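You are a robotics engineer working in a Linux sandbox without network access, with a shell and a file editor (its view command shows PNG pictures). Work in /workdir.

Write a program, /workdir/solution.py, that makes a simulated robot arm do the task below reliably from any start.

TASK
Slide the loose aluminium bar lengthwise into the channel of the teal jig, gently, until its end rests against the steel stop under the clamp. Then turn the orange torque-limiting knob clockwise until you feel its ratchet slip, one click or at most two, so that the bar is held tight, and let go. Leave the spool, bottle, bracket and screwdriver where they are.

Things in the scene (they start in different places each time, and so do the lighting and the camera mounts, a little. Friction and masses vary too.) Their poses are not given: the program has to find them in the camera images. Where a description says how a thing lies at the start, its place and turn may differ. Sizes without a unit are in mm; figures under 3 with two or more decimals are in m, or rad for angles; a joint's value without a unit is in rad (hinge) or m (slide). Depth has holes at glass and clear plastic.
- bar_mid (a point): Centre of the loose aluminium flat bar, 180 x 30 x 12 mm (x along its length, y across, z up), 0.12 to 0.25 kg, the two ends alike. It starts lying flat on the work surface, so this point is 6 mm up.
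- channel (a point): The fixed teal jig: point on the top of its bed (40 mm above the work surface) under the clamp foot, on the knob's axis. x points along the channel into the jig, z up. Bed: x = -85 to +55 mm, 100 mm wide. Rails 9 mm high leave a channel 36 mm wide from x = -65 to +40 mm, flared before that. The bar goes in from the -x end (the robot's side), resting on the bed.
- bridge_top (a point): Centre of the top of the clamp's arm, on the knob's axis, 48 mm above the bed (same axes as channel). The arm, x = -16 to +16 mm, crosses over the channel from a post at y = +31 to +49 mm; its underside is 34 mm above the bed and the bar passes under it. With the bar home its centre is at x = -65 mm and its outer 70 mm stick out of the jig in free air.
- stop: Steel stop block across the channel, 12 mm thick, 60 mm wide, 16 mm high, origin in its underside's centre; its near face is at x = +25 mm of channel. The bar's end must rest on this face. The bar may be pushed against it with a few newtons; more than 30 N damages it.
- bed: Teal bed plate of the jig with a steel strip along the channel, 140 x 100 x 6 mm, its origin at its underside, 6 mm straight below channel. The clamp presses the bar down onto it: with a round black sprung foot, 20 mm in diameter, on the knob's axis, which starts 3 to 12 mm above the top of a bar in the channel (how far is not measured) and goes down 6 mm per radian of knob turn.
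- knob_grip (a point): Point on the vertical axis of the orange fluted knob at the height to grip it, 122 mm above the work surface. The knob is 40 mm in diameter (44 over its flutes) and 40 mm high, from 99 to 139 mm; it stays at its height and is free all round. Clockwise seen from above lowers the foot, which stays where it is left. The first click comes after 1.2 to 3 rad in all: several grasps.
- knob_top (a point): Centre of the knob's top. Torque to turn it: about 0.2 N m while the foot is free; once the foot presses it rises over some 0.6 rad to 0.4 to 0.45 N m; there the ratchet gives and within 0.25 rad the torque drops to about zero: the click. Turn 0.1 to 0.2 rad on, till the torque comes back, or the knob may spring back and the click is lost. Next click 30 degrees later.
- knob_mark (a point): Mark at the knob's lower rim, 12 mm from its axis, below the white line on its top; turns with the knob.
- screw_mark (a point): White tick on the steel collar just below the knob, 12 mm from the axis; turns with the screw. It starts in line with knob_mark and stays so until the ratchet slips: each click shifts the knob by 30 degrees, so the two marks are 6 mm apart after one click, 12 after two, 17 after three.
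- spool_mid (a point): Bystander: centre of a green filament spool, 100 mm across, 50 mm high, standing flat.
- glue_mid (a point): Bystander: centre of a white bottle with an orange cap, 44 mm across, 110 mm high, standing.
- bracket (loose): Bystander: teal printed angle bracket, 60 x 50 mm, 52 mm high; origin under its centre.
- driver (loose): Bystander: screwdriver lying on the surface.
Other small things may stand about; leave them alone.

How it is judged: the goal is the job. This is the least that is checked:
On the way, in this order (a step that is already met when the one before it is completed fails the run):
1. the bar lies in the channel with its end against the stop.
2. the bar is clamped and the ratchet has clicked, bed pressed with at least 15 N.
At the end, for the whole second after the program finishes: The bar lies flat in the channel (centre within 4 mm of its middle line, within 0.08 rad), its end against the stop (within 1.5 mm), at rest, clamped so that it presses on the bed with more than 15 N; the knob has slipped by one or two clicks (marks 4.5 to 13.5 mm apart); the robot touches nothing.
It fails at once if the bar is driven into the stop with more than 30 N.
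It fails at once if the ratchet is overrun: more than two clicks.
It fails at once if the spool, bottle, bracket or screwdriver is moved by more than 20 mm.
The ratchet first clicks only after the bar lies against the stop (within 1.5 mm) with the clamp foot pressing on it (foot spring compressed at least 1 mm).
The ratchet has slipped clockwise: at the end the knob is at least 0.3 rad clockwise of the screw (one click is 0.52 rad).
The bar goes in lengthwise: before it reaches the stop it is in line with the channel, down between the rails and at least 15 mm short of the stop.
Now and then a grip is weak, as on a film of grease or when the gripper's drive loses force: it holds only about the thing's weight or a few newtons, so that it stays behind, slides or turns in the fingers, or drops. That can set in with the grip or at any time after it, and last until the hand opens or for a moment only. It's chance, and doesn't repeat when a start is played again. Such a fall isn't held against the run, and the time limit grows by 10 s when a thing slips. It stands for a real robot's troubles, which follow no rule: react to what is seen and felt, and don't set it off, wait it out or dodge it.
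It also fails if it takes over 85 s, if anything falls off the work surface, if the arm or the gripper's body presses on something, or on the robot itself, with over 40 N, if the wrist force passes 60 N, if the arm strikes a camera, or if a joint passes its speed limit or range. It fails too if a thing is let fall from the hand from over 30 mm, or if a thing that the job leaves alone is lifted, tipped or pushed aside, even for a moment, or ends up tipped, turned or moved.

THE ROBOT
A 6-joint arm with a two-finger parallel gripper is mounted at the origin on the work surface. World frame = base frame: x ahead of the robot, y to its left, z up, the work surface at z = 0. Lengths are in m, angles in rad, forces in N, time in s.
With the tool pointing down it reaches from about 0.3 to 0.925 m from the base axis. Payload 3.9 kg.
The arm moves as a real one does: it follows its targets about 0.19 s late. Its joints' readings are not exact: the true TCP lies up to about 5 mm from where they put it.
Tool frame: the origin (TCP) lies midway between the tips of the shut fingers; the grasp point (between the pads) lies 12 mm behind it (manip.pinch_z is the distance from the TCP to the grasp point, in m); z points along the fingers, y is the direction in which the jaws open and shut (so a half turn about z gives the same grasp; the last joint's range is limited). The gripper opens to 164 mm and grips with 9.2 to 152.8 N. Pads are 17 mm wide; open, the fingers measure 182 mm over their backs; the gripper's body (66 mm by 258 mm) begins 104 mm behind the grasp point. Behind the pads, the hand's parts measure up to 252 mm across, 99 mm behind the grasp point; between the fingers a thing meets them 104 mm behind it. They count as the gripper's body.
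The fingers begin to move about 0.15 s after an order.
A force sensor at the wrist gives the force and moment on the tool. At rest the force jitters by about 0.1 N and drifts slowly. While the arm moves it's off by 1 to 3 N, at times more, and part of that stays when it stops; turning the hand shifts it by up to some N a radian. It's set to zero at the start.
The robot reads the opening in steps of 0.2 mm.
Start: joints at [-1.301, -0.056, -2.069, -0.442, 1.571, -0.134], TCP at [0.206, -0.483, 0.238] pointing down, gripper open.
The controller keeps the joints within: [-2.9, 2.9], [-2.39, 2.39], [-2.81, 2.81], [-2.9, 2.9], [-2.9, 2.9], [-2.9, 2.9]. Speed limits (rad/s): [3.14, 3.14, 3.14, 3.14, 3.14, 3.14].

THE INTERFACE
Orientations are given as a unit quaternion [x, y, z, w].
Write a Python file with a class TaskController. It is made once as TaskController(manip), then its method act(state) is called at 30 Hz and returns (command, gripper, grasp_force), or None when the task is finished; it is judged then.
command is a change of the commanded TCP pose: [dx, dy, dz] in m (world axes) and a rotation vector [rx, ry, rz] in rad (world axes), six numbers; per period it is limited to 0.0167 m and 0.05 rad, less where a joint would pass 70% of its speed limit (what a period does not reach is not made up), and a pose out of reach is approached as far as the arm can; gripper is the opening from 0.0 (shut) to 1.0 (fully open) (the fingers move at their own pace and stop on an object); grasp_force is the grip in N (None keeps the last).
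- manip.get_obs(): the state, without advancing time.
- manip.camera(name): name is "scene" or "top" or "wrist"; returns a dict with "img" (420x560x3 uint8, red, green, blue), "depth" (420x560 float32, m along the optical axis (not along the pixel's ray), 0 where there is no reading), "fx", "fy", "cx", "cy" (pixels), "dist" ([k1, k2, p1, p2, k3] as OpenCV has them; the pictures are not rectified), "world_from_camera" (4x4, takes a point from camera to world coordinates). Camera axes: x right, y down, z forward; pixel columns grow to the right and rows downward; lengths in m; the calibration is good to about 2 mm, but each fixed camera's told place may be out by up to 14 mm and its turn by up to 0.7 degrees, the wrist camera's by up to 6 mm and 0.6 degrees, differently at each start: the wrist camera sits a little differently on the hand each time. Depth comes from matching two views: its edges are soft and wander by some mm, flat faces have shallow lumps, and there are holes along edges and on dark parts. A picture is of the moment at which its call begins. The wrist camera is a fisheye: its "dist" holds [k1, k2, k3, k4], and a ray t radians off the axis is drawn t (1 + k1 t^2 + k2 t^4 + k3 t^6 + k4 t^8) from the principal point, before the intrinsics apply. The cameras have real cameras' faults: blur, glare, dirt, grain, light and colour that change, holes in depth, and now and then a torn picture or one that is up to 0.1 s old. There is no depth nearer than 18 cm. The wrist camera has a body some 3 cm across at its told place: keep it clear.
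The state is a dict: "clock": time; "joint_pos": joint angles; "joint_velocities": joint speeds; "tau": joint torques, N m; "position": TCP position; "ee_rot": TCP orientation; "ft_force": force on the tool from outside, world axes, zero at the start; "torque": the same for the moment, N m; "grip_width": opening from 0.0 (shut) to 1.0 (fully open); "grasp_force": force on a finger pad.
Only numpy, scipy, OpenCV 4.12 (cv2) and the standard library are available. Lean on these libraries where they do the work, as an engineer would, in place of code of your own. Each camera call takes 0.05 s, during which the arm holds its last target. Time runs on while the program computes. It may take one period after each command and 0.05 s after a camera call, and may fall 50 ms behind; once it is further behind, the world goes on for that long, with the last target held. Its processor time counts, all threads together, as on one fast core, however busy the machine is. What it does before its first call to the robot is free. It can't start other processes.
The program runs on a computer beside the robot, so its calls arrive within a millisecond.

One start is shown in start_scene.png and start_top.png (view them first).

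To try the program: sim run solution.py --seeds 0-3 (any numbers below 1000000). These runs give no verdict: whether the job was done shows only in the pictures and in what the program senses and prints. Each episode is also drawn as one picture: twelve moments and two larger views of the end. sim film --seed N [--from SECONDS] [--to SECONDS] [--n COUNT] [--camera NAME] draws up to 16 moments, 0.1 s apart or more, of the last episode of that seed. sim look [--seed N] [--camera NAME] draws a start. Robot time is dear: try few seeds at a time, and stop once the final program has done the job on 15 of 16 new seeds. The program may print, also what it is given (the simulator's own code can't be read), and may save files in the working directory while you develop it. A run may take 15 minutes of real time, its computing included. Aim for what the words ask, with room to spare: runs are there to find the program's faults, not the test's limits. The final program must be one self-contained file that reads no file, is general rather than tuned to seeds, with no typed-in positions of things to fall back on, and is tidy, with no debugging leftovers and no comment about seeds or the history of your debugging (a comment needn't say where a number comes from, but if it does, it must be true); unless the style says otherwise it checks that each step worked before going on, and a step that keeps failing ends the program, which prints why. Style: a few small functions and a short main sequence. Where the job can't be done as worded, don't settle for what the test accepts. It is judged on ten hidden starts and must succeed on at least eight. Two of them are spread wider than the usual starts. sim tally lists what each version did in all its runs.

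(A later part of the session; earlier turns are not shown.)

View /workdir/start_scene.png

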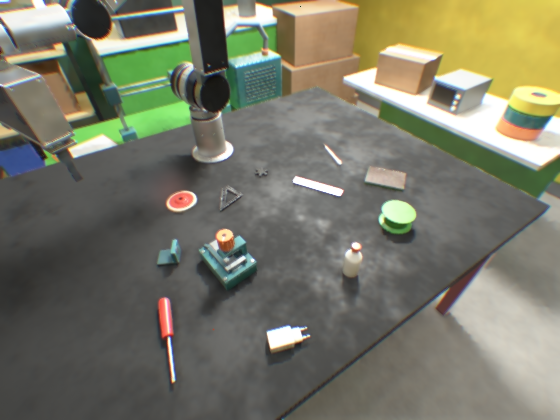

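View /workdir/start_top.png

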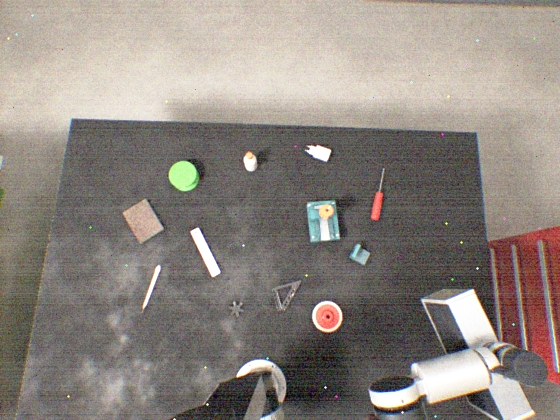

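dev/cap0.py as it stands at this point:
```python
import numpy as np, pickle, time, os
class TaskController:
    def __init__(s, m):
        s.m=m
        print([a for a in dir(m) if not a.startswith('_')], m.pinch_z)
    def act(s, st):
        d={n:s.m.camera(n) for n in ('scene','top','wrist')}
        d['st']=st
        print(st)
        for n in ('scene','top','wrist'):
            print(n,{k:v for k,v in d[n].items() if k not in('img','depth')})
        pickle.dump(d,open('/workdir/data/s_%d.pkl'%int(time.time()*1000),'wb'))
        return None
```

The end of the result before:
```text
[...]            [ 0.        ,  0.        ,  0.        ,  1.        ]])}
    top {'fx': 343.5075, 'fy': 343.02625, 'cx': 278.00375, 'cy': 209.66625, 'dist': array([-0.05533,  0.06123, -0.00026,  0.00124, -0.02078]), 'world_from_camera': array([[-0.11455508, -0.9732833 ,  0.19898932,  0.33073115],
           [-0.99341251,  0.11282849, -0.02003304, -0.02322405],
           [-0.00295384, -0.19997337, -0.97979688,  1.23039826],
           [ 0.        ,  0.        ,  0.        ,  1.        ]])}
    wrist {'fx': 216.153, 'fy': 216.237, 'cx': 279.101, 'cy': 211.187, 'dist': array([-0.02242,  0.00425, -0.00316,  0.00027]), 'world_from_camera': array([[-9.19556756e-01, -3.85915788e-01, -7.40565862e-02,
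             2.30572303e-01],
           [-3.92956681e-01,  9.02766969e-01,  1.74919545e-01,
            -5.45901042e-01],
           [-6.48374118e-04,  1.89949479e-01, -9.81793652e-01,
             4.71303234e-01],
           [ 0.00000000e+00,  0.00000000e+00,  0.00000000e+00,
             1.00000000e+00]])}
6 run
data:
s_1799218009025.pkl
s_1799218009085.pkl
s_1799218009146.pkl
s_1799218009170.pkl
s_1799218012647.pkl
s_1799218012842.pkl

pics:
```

```bash
cd /workdir; sim run dev/cap0.py --seeds 6-15 >/dev/null; cat > dev/v0.py <<'E'
import pickle,glob,cv2,numpy as np
fs=sorted(glob.glob('data/s_*.pkl'))
D=[pickle.load(open(f,'rb')) for f in fs]
for cam in('top','scene'):
    ims=[d[cam]['img'][:,:,::-1] for d in D]
    cv2.imwrite(f'pics/all_{cam}.png',np.vstack([np.hstack(ims[i*4:i*4+4]) for i in range(4)]))
d=D[0]
def dv(x,a,b): return cv2.applyColorMap(np.uint8(np.clip((x-a)/(b-a),0,1)*255),cv2.COLORMAP_JET)*(x>0)[...,None].astype(np.uint8)
cv2.imwrite('pics/d0.png',np.vstack([np.hstack([d['wrist']['img'][:,:,::-1],dv(d['wrist']['depth'],.1,.6)]),np.hstack([dv(d['top']['depth'],1.05,1.4),dv(d['scene']['depth'],.5,1.4)])]))
E
python3 dev/v0.py; ls pics
```

View /workdir/pics/all_top.png

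View /workdir/pics/all_scene.png

View /workdir/pics/d0.png

```text
all_scene.png
all_top.png
d0.png
```

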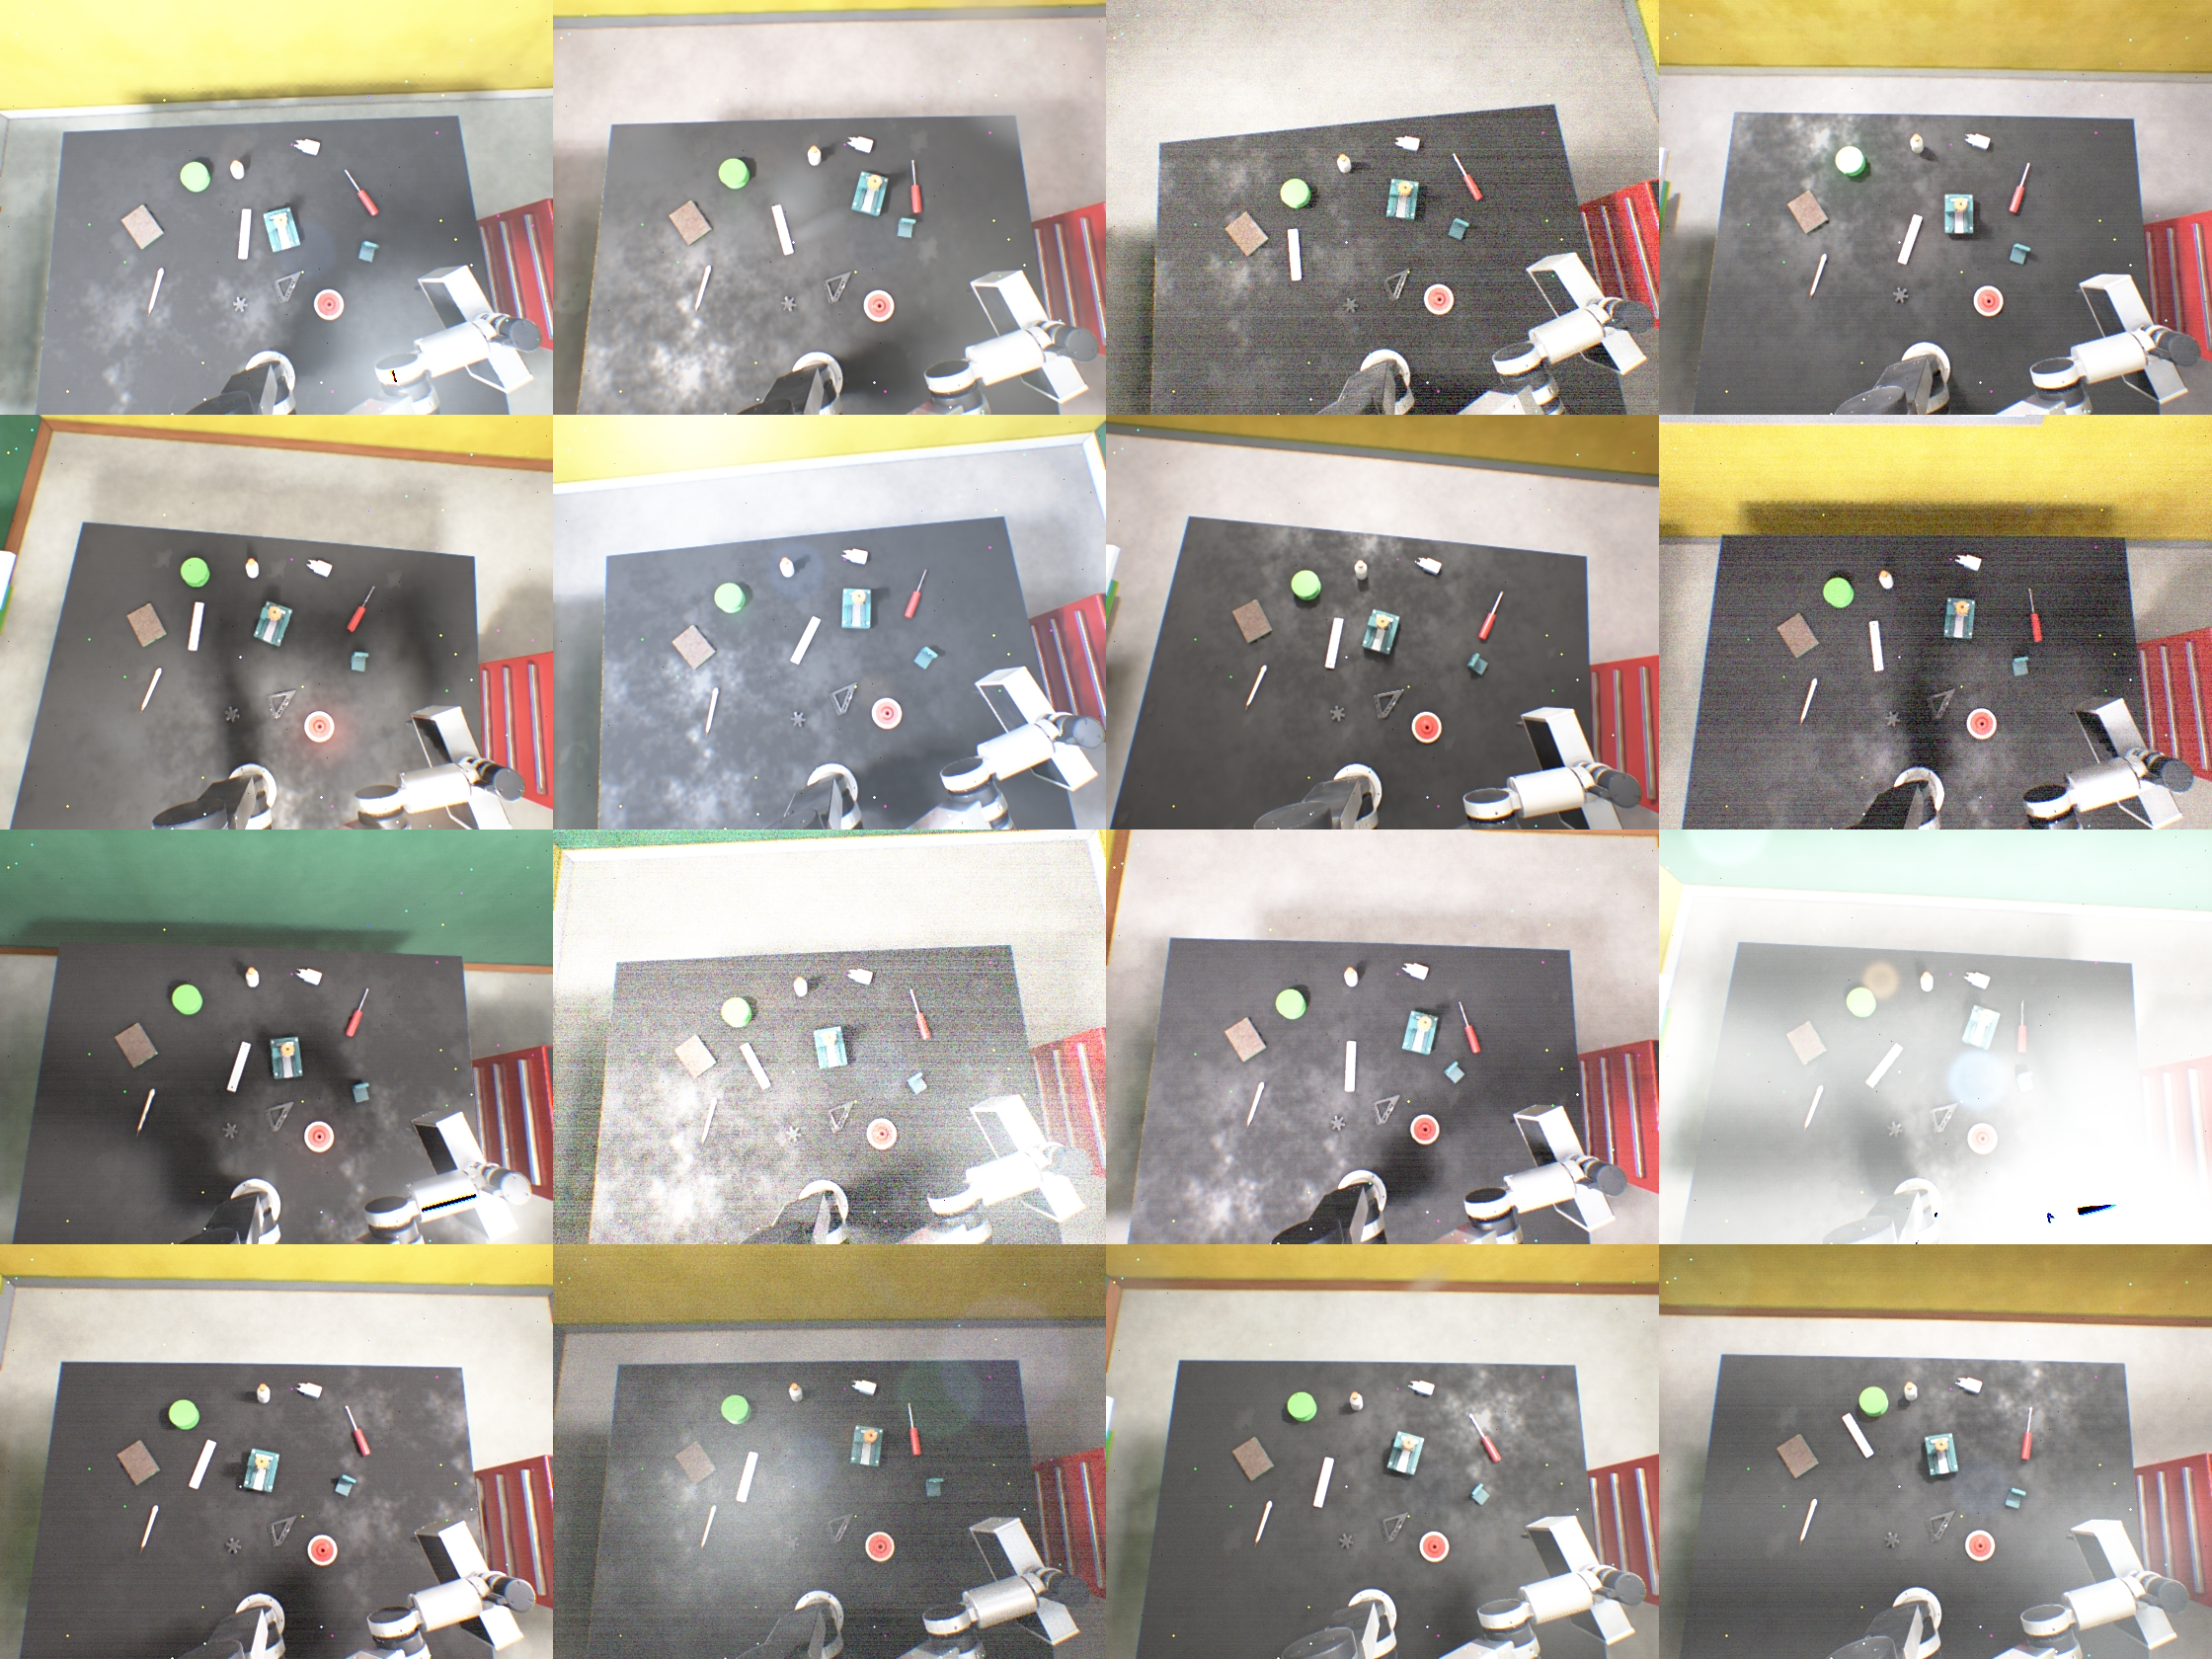

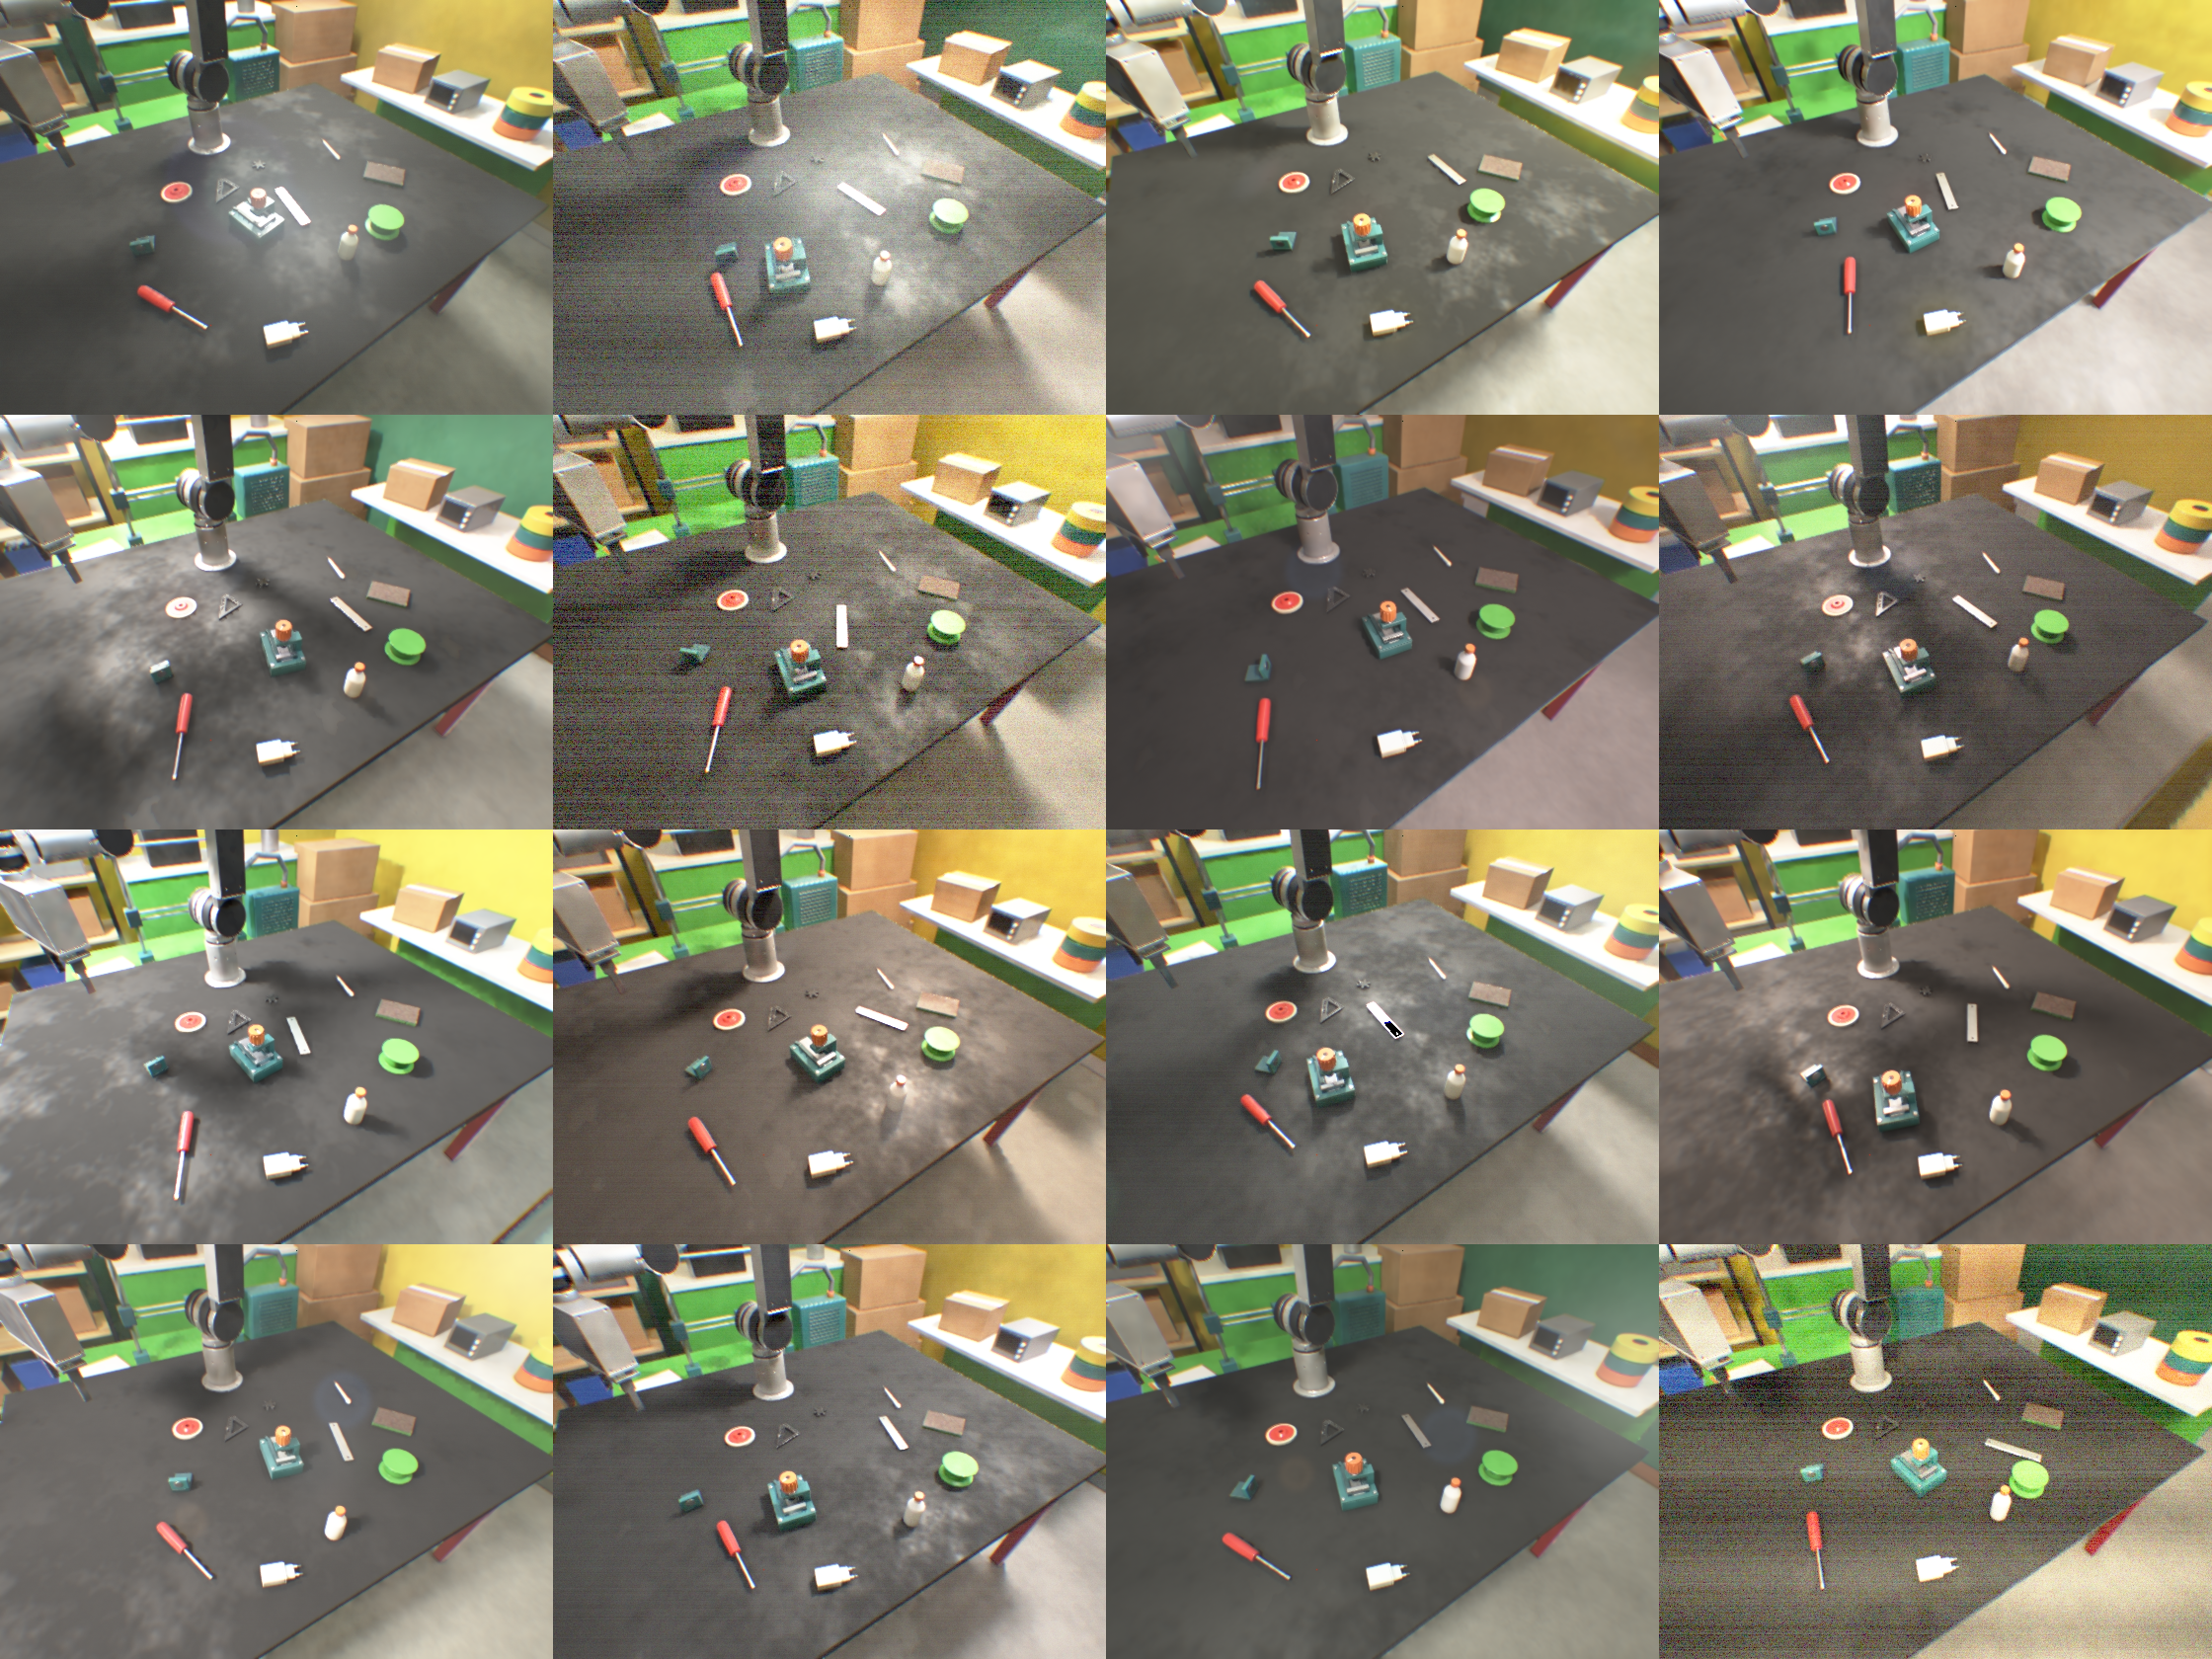

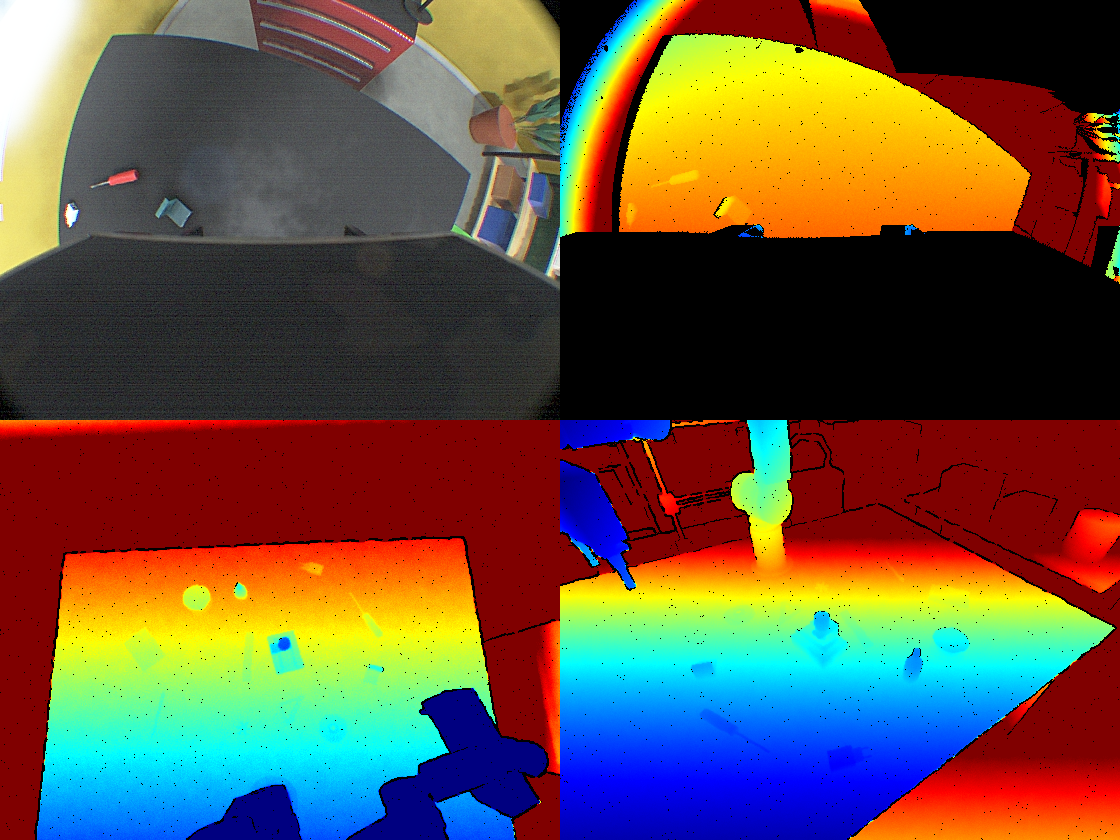

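```bash
cd /workdir; cat > dev/geo.py <<'E'
import cv2,numpy as np
def rays(c,fish):
    u,v=np.meshgrid(np.arange(560.),np.arange(420.))
    K=np.array([[c['fx'],0,c['cx']],[0,c['fy'],c['cy']],[0,0,1]])
    p=np.stack([u,v],-1).reshape(-1,1,2)
    xy=cv2.fisheye.undistortPoints(p,K,np.array(c['dist'])) if fish else cv2.undistortPoints(p,K,np.array(c['dist']))
    return np.dstack([xy.reshape(420,560,2),np.ones((420,560))])
def cloud(c,fish=False):
    T=c['world_from_camera']
    P=(rays(c,fish)*c['depth'][...,None])@T[:3,:3].T+T[:3,3]
    return P,c['depth']>0
def hmap(P,x0,x1,y0,y1,res):
    i=((x1-P[:,0])/res).astype(int); j=((y1-P[:,1])/res).astype(int)
    H=np.full((int((x1-x0)/res),int((y1-y0)/res)),-1.)
    k=(i>=0)&(j>=0)&(i<H.shape[0])&(j<H.shape[1])
    np.maximum.at(H,(i[k],j[k]),P[k,2]); return H
def col(H,a,b): return cv2.applyColorMap(np.uint8(np.clip((H-a)/(b-a),0,1)*255),cv2.COLORMAP_TURBO)*(H>-.5)[...,None].astype(np.uint8)
def plane(P):
    k=np.abs(P[:,2])<.03
    for t in(.01,.005,.004):
        A=np.c_[P[:,:2],np.ones(len(P))]
        w=np.linalg.lstsq(A[k],P[k,2],rcond=None)[0]; r=P[:,2]-A@w; k=np.abs(r)<t
    return w,r,r[k].std()
E
cat > dev/v1.py <<'E'
import pickle,glob,sys
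sys.path.insert(0,'dev')
from geo import *
D=[pickle.load(open(f,'rb')) for f in sorted(glob.glob('data/s_*.pkl'))]
rows=[]
for n in (0,2,9,11):
  row=[]
  for cam in('top','scene'):
    P,ok=cloud(D[n][cam]);P=P[ok];P=P[(P[:,0]>.15)&(P[:,0]<.85)&(abs(P[:,1])<.55)]
    w,r,s=plane(P);print(cam,w,s);P[:,2]=r
    row.append(cv2.resize(col(hmap(P,.15,.9,-.55,.55,.005),-.01,.05),None,fx=3,fy=3,interpolation=0))
  rows.append(np.hstack(row))
cv2.imwrite('pics/h.png',np.vstack(rows))
from scipy.spatial.transform import Rotation as R
st=D[0]['st'];Rt=R.from_quat(st['ee_rot']).as_matrix();T=D[0]['wrist']['world_from_camera']
print(Rt.round(3),Rt.T@T[:3,:3],Rt.T@(T[:3,3]-st['position']))
E
python3 dev/v1.py
```

View /workdir/pics/h.png

```text
top [-0.00435663  0.00941648 -0.00158955] 0.001981859782682446
scene [ 0.00125295  0.00468117 -0.0032077 ] 0.001332972598222627
top [0.00379207 0.00255027 0.01159126] 0.0019792574913656226
scene [-0.0011904   0.01011668 -0.002819  ] 0.0013641389612678093
top [ 0.00161104 -0.00137831  0.00284808] 0.0019797239489564205
scene [ 0.00377836  0.0089249  -0.00138307] 0.0013390227653134374
top [-0.00699967 -0.00108107  0.0011535 ] 0.0019856980732467703
scene [-0.00506479 -0.00270869 -0.00073481] 0.0013649963269141434
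[[ 0.393 -0.92  -0.   ]
 [-0.92  -0.393  0.001]
 [-0.001 -0.    -1.   ]] [[ 4.99449615e-05 -9.82010514e-01 -1.88826237e-01]
 [ 9.99999879e-01  1.41455457e-04 -4.71151635e-04]
 [ 4.89386361e-04 -1.88826191e-01  9.82010402e-01]] [ 0.06774229  0.0024853  -0.2333747 ]
```

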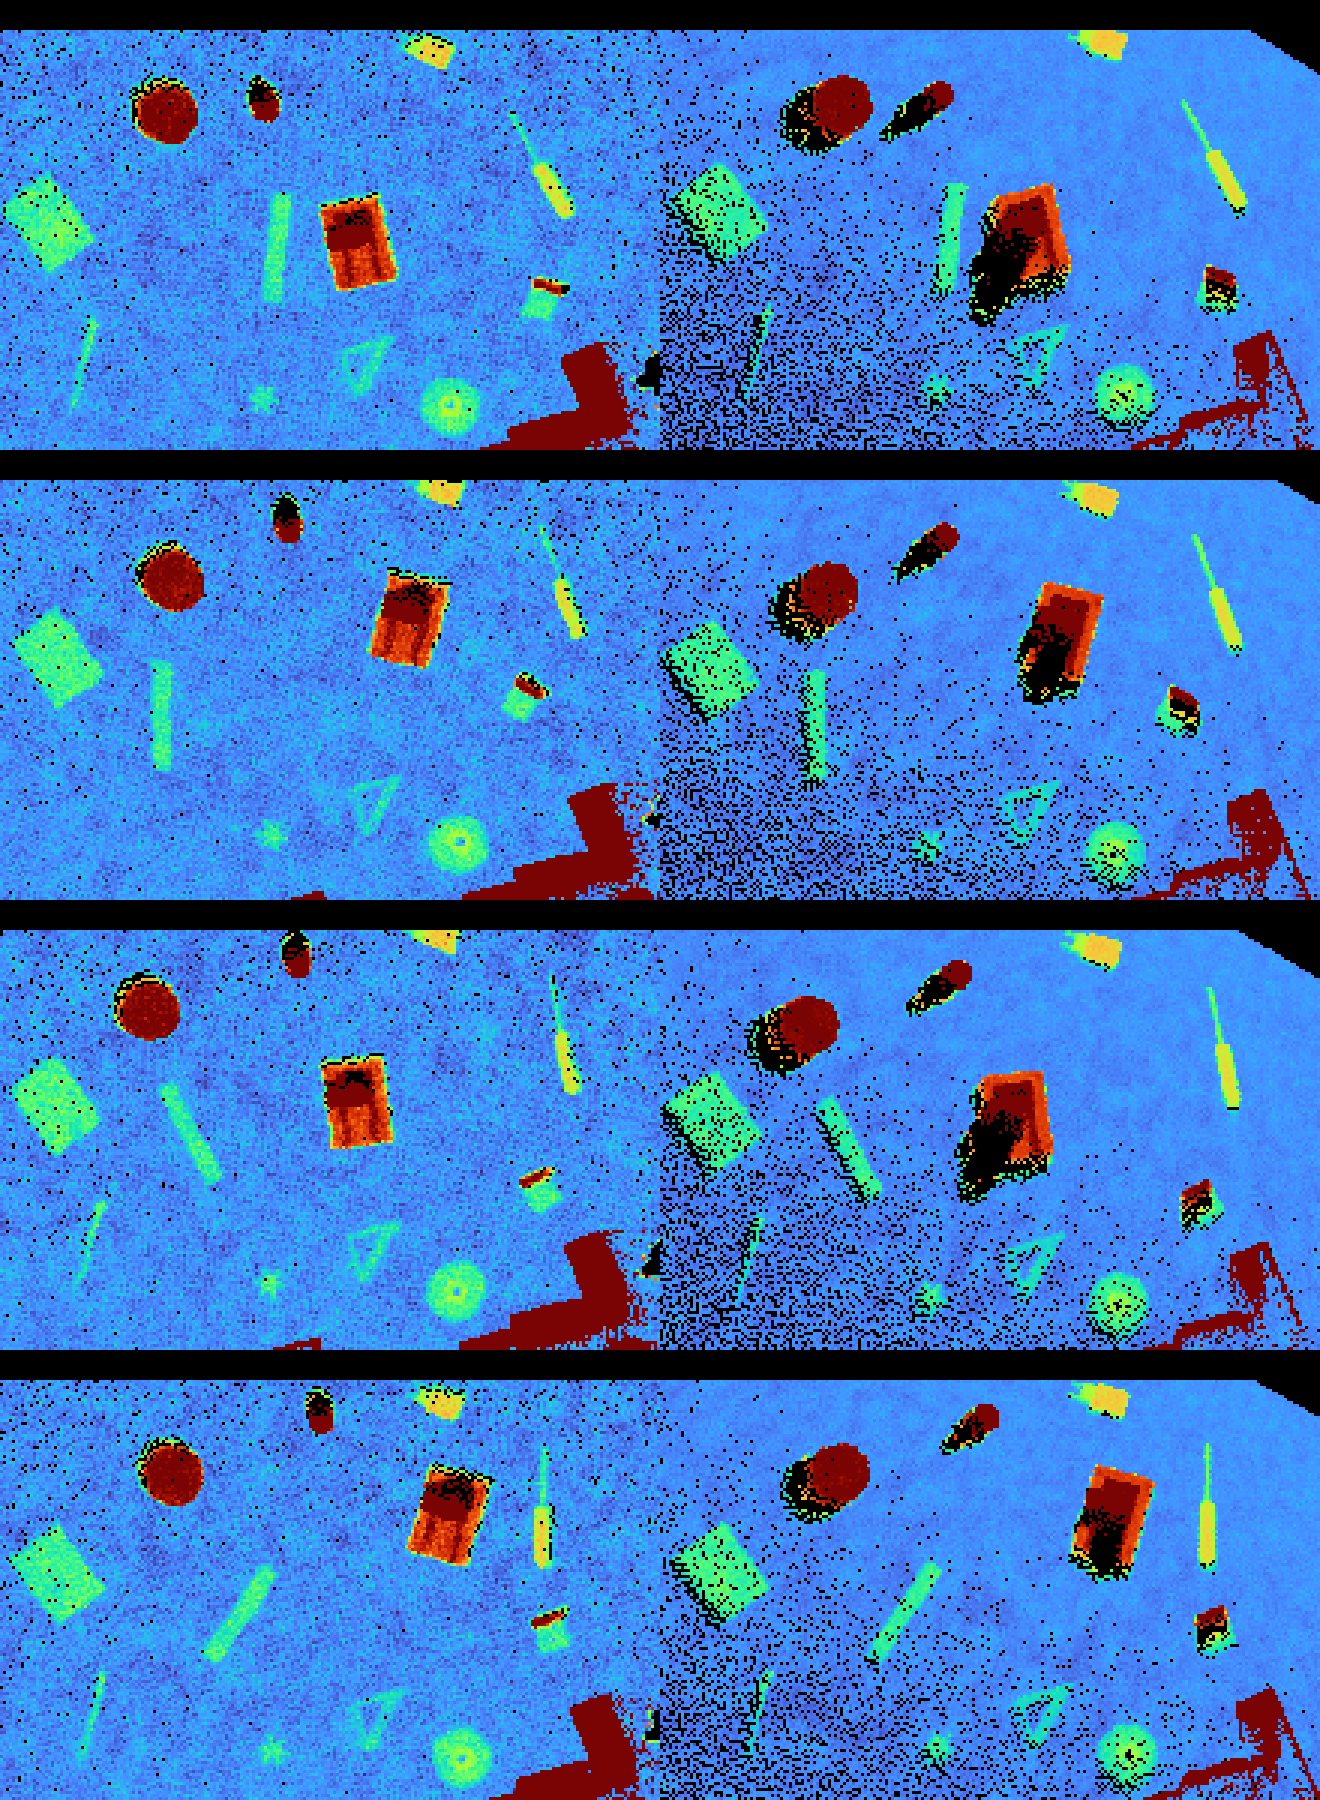

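```bash
cd /workdir; cat > dev/per.py <<'E'
import cv2, numpy as np
from scipy.optimize import least_squares
from scipy.spatial.transform import Rotation
from scipy.special import expit
cv2.setNumThreads(1)
BAR_L,BAR_W,BAR_H=.18,.03,.012
BED_Z=.04; KNOB_TOP=.139
_r={}
def rays(name,c):
    if name not in _r:
        u,v=np.meshgrid(np.arange(560.),np.arange(420.))
        K=np.array([[c['fx'],0,c['cx']],[0,c['fy'],c['cy']],[0,0,1]])
        f=cv2.fisheye.undistortPoints if name=='wrist' else cv2.undistortPoints
        xy=f(np.stack([u,v],-1).reshape(-1,1,2),K,np.array(c['dist'])).reshape(420,560,2)
        _r[name]=np.dstack([xy,np.ones((420,560))])
    return _r[name]
def cloud(name,c):
    T=c['world_from_camera']; r=rays(name,c)
    ok=(c['depth']>0)&(np.abs(r[...,:2]).max(-1)<2)
    return (r[ok]*c['depth'][ok,None])@T[:3,:3].T+T[:3,3]
def level(P):
    P=P[(np.hypot(P[:,0],P[:,1])<1.0)&(P[:,0]>.1)&(P[:,2]>-.04)&(P[:,2]<.17)]
    A=np.c_[P[:,:2],np.ones(len(P))]; r=P[:,2]-np.median(P[:,2])
    for t in (.012,.006,.004):
        k=np.flatnonzero(np.abs(r)<t)[::5]
        w=np.linalg.lstsq(A[k],P[k,2],rcond=None)[0]; r=P[:,2]-A@w
    return np.c_[P[:,:2],r],w
def local(P,pose):
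    c,s=np.cos(pose[2]),np.sin(pose[2]); d=P[:,:2]-pose[:2]
    return d[:,0]*c+d[:,1]*s, -d[:,0]*s+d[:,1]*c
def box(x,y,x0,x1,y0,y1,soft=.001):
    return expit(np.minimum(np.minimum(x-x0,x1-x),np.minimum(y-y0,y1-y))/soft)
def bar_model(x,y): return BAR_H*box(x,y,-.09,.09,-.015,.015)
def jig_model(x,y):
    h=BED_Z*box(x,y,-.085,.055,-.05,.05)
    h=np.maximum(h,.088*box(x,y,-.016,.016,-.02,.049))
    return np.maximum(h,KNOB_TOP*expit((.021-np.hypot(x,y))/.001))
def search(P,model,reach,yaws,tol,res=.005):
    lo=P[:,:2].min(0); ij=((P[:,:2]-lo)/res).round().astype(int)
    H=np.full(ij.max(0)+1,-1,np.float32); np.maximum.at(H,tuple(ij.T),P[:,2].astype(np.float32))
    return H,lo
E
cat > dev/v2.py <<'E'
import pickle,glob,sys
sys.path.insert(0,'dev')
from per import *
D=[pickle.load(open(f,'rb')) for f in sorted(glob.glob('data/s_*.pkl'))]
def blobs(P,z0,z1,res=.005):
    Q=P[(P[:,2]>z0)&(P[:,2]<z1)]; ij=((Q[:,:2]+1)/res).astype(int)
    M=np.zeros((400,400),np.uint8);M[tuple(ij.T)]=1
    n,L=cv2.connectedComponents(M); l=L[tuple(ij.T)]
    return [Q[l==k] for k in np.flatnonzero(np.bincount(l)>25)]
def rect(B):
    c=B[:,:2].mean(0); w,V=np.linalg.eigh(np.cov(B[:,:2].T)); return c,np.sqrt(12*w[::-1]),np.arctan(V[1,1]/V[0,1])
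for d in D:
    P,w=level(cloud('top',d['top']))
    b=min((rect(B) for B in blobs(P,.007,.02)),key=lambda r:np.abs(r[1]-[.18,.03]).sum())
    j=min((rect(B) for B in blobs(P,.03,.15)),key=lambda r:np.abs(r[1]-[.14,.1]).sum())
    k=min((rect(B) for B in blobs(P,.125,.15)),key=lambda r:np.abs(r[0]-j[0]).sum())
    x,y=local(k[0][None],np.r_[b[0],b[2]])
    print('bar',b[0].round(3),b[1].round(3),round(b[2],2),'jig',j[0].round(3),j[1].round(3),round(j[2],2),'knob',k[0].round(3),k[1].round(3),'in bar',x.round(3),y.round(3))
E
sim run dev/cap0.py --seeds 16-39 >/dev/null; python3 dev/v2.py
```

```text
bar [0.489 0.088] [0.175 0.03 ] -0.1 jig [ 0.489 -0.046] [0.133 0.097] 0.26 knob [ 0.505 -0.043] [0.036 0.031] in bar [0.029] [-0.129]
bar [0.512 0.115] [0.18  0.029] 0.25 jig [ 0.628 -0.199] [0.123 0.097] -0.27 knob [ 0.648 -0.205] [0.034 0.034] in bar [0.054] [-0.343]
bar [0.457 0.28 ] [0.181 0.029] 0.01 jig [ 0.607 -0.129] [0.124 0.097] -0.34 knob [ 0.626 -0.134] [0.035 0.033] in bar [0.165] [-0.415]
bar [0.449 0.057] [0.178 0.03 ] -0.32 jig [ 0.538 -0.118] [0.13  0.098] 0.01 knob [ 0.555 -0.117] [0.036 0.034] in bar [0.156] [-0.131]
bar [0.548 0.269] [0.179 0.032] -0.03 jig [ 0.575 -0.015] [0.129 0.098] -0.34 knob [ 0.592 -0.021] [0.036 0.036] in bar [0.054] [-0.289]
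bar [0.526 0.039] [0.186 0.03 ] -0.55 jig [ 0.608 -0.155] [0.127 0.099] -0.16 knob [ 0.628 -0.159] [0.036 0.031] in bar [0.191] [-0.116]
bar [0.494 0.137] [0.179 0.031] -0.06 jig [ 0.546 -0.026] [0.127 0.098] -0.29 knob [ 0.563 -0.03 ] [0.038 0.035] in bar [0.079] [-0.163]
bar [0.5   0.158] [0.178 0.029] 0.17 jig [ 0.597 -0.141] [0.13  0.098] -0.03 knob [ 0.618 -0.144] [0.036 0.033] in bar [0.064] [-0.317]
bar [0.471 0.064] [0.177 0.029] -0.29 jig [ 0.503 -0.104] [0.134 0.099] 0.2 knob [ 0.52  -0.102] [0.036 0.032] in bar [0.093] [-0.146]
bar [0.509 0.232] [0.18  0.029] 0.48 jig [ 0.554 -0.045] [0.128 0.098] 0.18 knob [ 0.573 -0.044] [0.032 0.032] in bar [-0.071] [-0.274]
bar [0.455 0.062] [0.182 0.03 ] -0.0 jig [ 0.576 -0.19 ] [0.129 0.098] -0.12 knob [ 0.593 -0.195] [0.037 0.031] in bar [0.139] [-0.256]
bar [0.459 0.148] [0.18  0.032] -0.6 jig [ 0.613 -0.194] [0.124 0.097] -0.26 knob [ 0.634 -0.199] [0.036 0.035] in bar [0.34] [-0.188]
bar [0.536 0.224] [0.181 0.03 ] -0.33 jig [0.508 0.008] [0.131 0.096] -0.23 knob [0.524 0.006] [0.034 0.033] in bar [0.06] [-0.21]
bar [0.502 0.271] [0.176 0.031] -0.25 jig [ 0.602 -0.166] [0.127 0.098] -0.06 knob [ 0.622 -0.169] [0.037 0.033] in bar [0.225] [-0.397]
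bar [0.456 0.189] [0.179 0.032] -0.19 jig [ 0.56  -0.108] [0.125 0.095] -0.26 knob [ 0.58  -0.112] [0.035 0.033] in bar [0.179] [-0.272]
bar [0.614 0.245] [0.18  0.029] 0.61 jig [ 0.548 -0.062] [0.133 0.097] 0.23 knob [ 0.566 -0.06 ] [0.033 0.032] in bar [-0.214] [-0.222]
bar [0.564 0.162] [0.179 0.028] 0.59 jig [ 0.519 -0.034] [0.13  0.096] -0.12 knob [ 0.537 -0.035] [0.037 0.032] in bar [-0.132] [-0.15]
bar [0.513 0.244] [0.179 0.031] 0.15 jig [0.531 0.024] [0.132 0.097] -0.37 knob [0.547 0.021] [0.036 0.032] in bar [0.001] [-0.226]
bar [0.521 0.273] [0.178 0.031] 0.24 jig [ 0.534 -0.111] [0.128 0.097] -0.27 knob [ 0.552 -0.117] [0.035 0.034] in bar [-0.062] [-0.386]
bar [0.437 0.289] [0.182 0.03 ] 0.45 jig [ 0.552 -0.125] [0.13  0.098] -0.05 knob [ 0.572 -0.128] [0.035 0.032] in bar [-0.06] [-0.434]
bar [0.58 0.22] [0.177 0.03 ] -0.26 jig [ 0.609 -0.167] [0.127 0.096] -0.21 knob [ 0.627 -0.176] [0.035 0.034] in bar [0.148] [-0.371]
bar [0.413 0.095] [0.172 0.03 ] 0.32 jig [ 0.62  -0.097] [0.127 0.095] 0.05 knob [ 0.639 -0.096] [0.036 0.032] in bar [0.154] [-0.252]
bar [0.484 0.111] [0.181 0.031] 0.33 jig [ 0.499 -0.248] [0.133 0.096] 0.16 knob [ 0.517 -0.251] [0.037 0.035] in bar [-0.085] [-0.353]
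bar [0.611 0.295] [0.181 0.029] -0.01 jig [ 0.54  -0.115] [0.13  0.097] -0.26 knob [ 0.559 -0.117] [0.037 0.032] in bar [-0.048] [-0.413]
bar [0.529 0.146] [0.179 0.031] -0.14 jig [ 0.546 -0.069] [0.13  0.095] -0.04 knob [ 0.566 -0.072] [0.036 0.03 ] in bar [0.066] [-0.211]
bar [0.51  0.183] [0.179 0.029] 0.52 jig [ 0.465 -0.29 ] [0.131 0.094] 0.07 knob [ 0.484 -0.295] [0.035 0.032] in bar [-0.259] [-0.402]
bar [0.51  0.152] [0.178 0.031] -0.53 jig [ 0.62 -0.12] [0.127 0.099] 0.27 knob [ 0.64 -0.12] [0.035 0.032] in bar [0.249] [-0.169]
bar [0.512 0.283] [0.181 0.032] -0.3 jig [ 0.617 -0.203] [0.127 0.095] 0.06 knob [ 0.637 -0.205] [0.038 0.032] in bar [0.262] [-0.431]
bar [0.448 0.147] [0.18 0.03] 0.18 jig [ 0.477 -0.11 ] [0.132 0.096] -0.18 knob [ 0.494 -0.115] [0.035 0.033] in bar [-0.002] [-0.266]
bar [0.563 0.282] [0.179 0.03 ] 0.34 jig [ 0.587 -0.139] [0.129 0.096] -0.2 knob [ 0.606 -0.144] [0.036 0.032] in bar [-0.1] [-0.417]
bar [0.623 0.18 ] [0.172 0.03 ] -0.27 jig [ 0.538 -0.194] [0.13  0.097] 0.1 knob [ 0.556 -0.199] [0.035 0.033] in bar [0.035] [-0.384]
bar [0.441 0.169] [0.178 0.031] -0.27 jig [ 0.535 -0.182] [0.129 0.098] 0.14 knob [ 0.554 -0.184] [0.035 0.032] in bar [0.204] [-0.31]
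bar [0.492 0.251] [0.178 0.032] 0.0 jig [ 0.646 -0.022] [0.125 0.098] -0.2 knob [ 0.667 -0.023] [0.036 0.033] in bar [0.174] [-0.275]
bar [0.585 0.231] [0.174 0.031] 0.05 jig [ 0.554 -0.108] [0.132 0.098] -0.15 knob [ 0.572 -0.111] [0.035 0.032] in bar [-0.029] [-0.341]
bar [0.542 0.156] [0.181 0.03 ] 0.42 jig [ 0.569 -0.138] [0.13  0.097] 0.17 knob [ 0.587 -0.137] [0.035 0.035] in bar [-0.078] [-0.285]
bar [0.525 0.044] [0.185 0.029] 0.4 jig [ 0.564 -0.227] [0.131 0.096] 0.41 knob [ 0.582 -0.227] [0.033 0.032] in bar [-0.054] [-0.272]
bar [0.469 0.237] [0.178 0.031] -0.21 jig [ 0.517 -0.161] [0.131 0.097] 0.22 knob [ 0.535 -0.164] [0.034 0.033] in bar [0.147] [-0.379]
bar [0.516 0.236] [0.181 0.031] 0.4 jig [ 0.611 -0.254] [0.129 0.095] 0.13 knob [ 0.631 -0.26 ] [0.036 0.029] in bar [-0.088] [-0.501]
bar [0.62  0.089] [0.186 0.03 ] -0.26 jig [ 0.569 -0.245] [0.129 0.095] 0.27 knob [ 0.588 -0.249] [0.036 0.031] in bar [0.057] [-0.335]
bar [0.541 0.156] [0.179 0.031] -0.38 jig [ 0.549 -0.028] [0.128 0.098] -0.16 knob [ 0.565 -0.029] [0.034 0.032] in bar [0.091] [-0.163]
```

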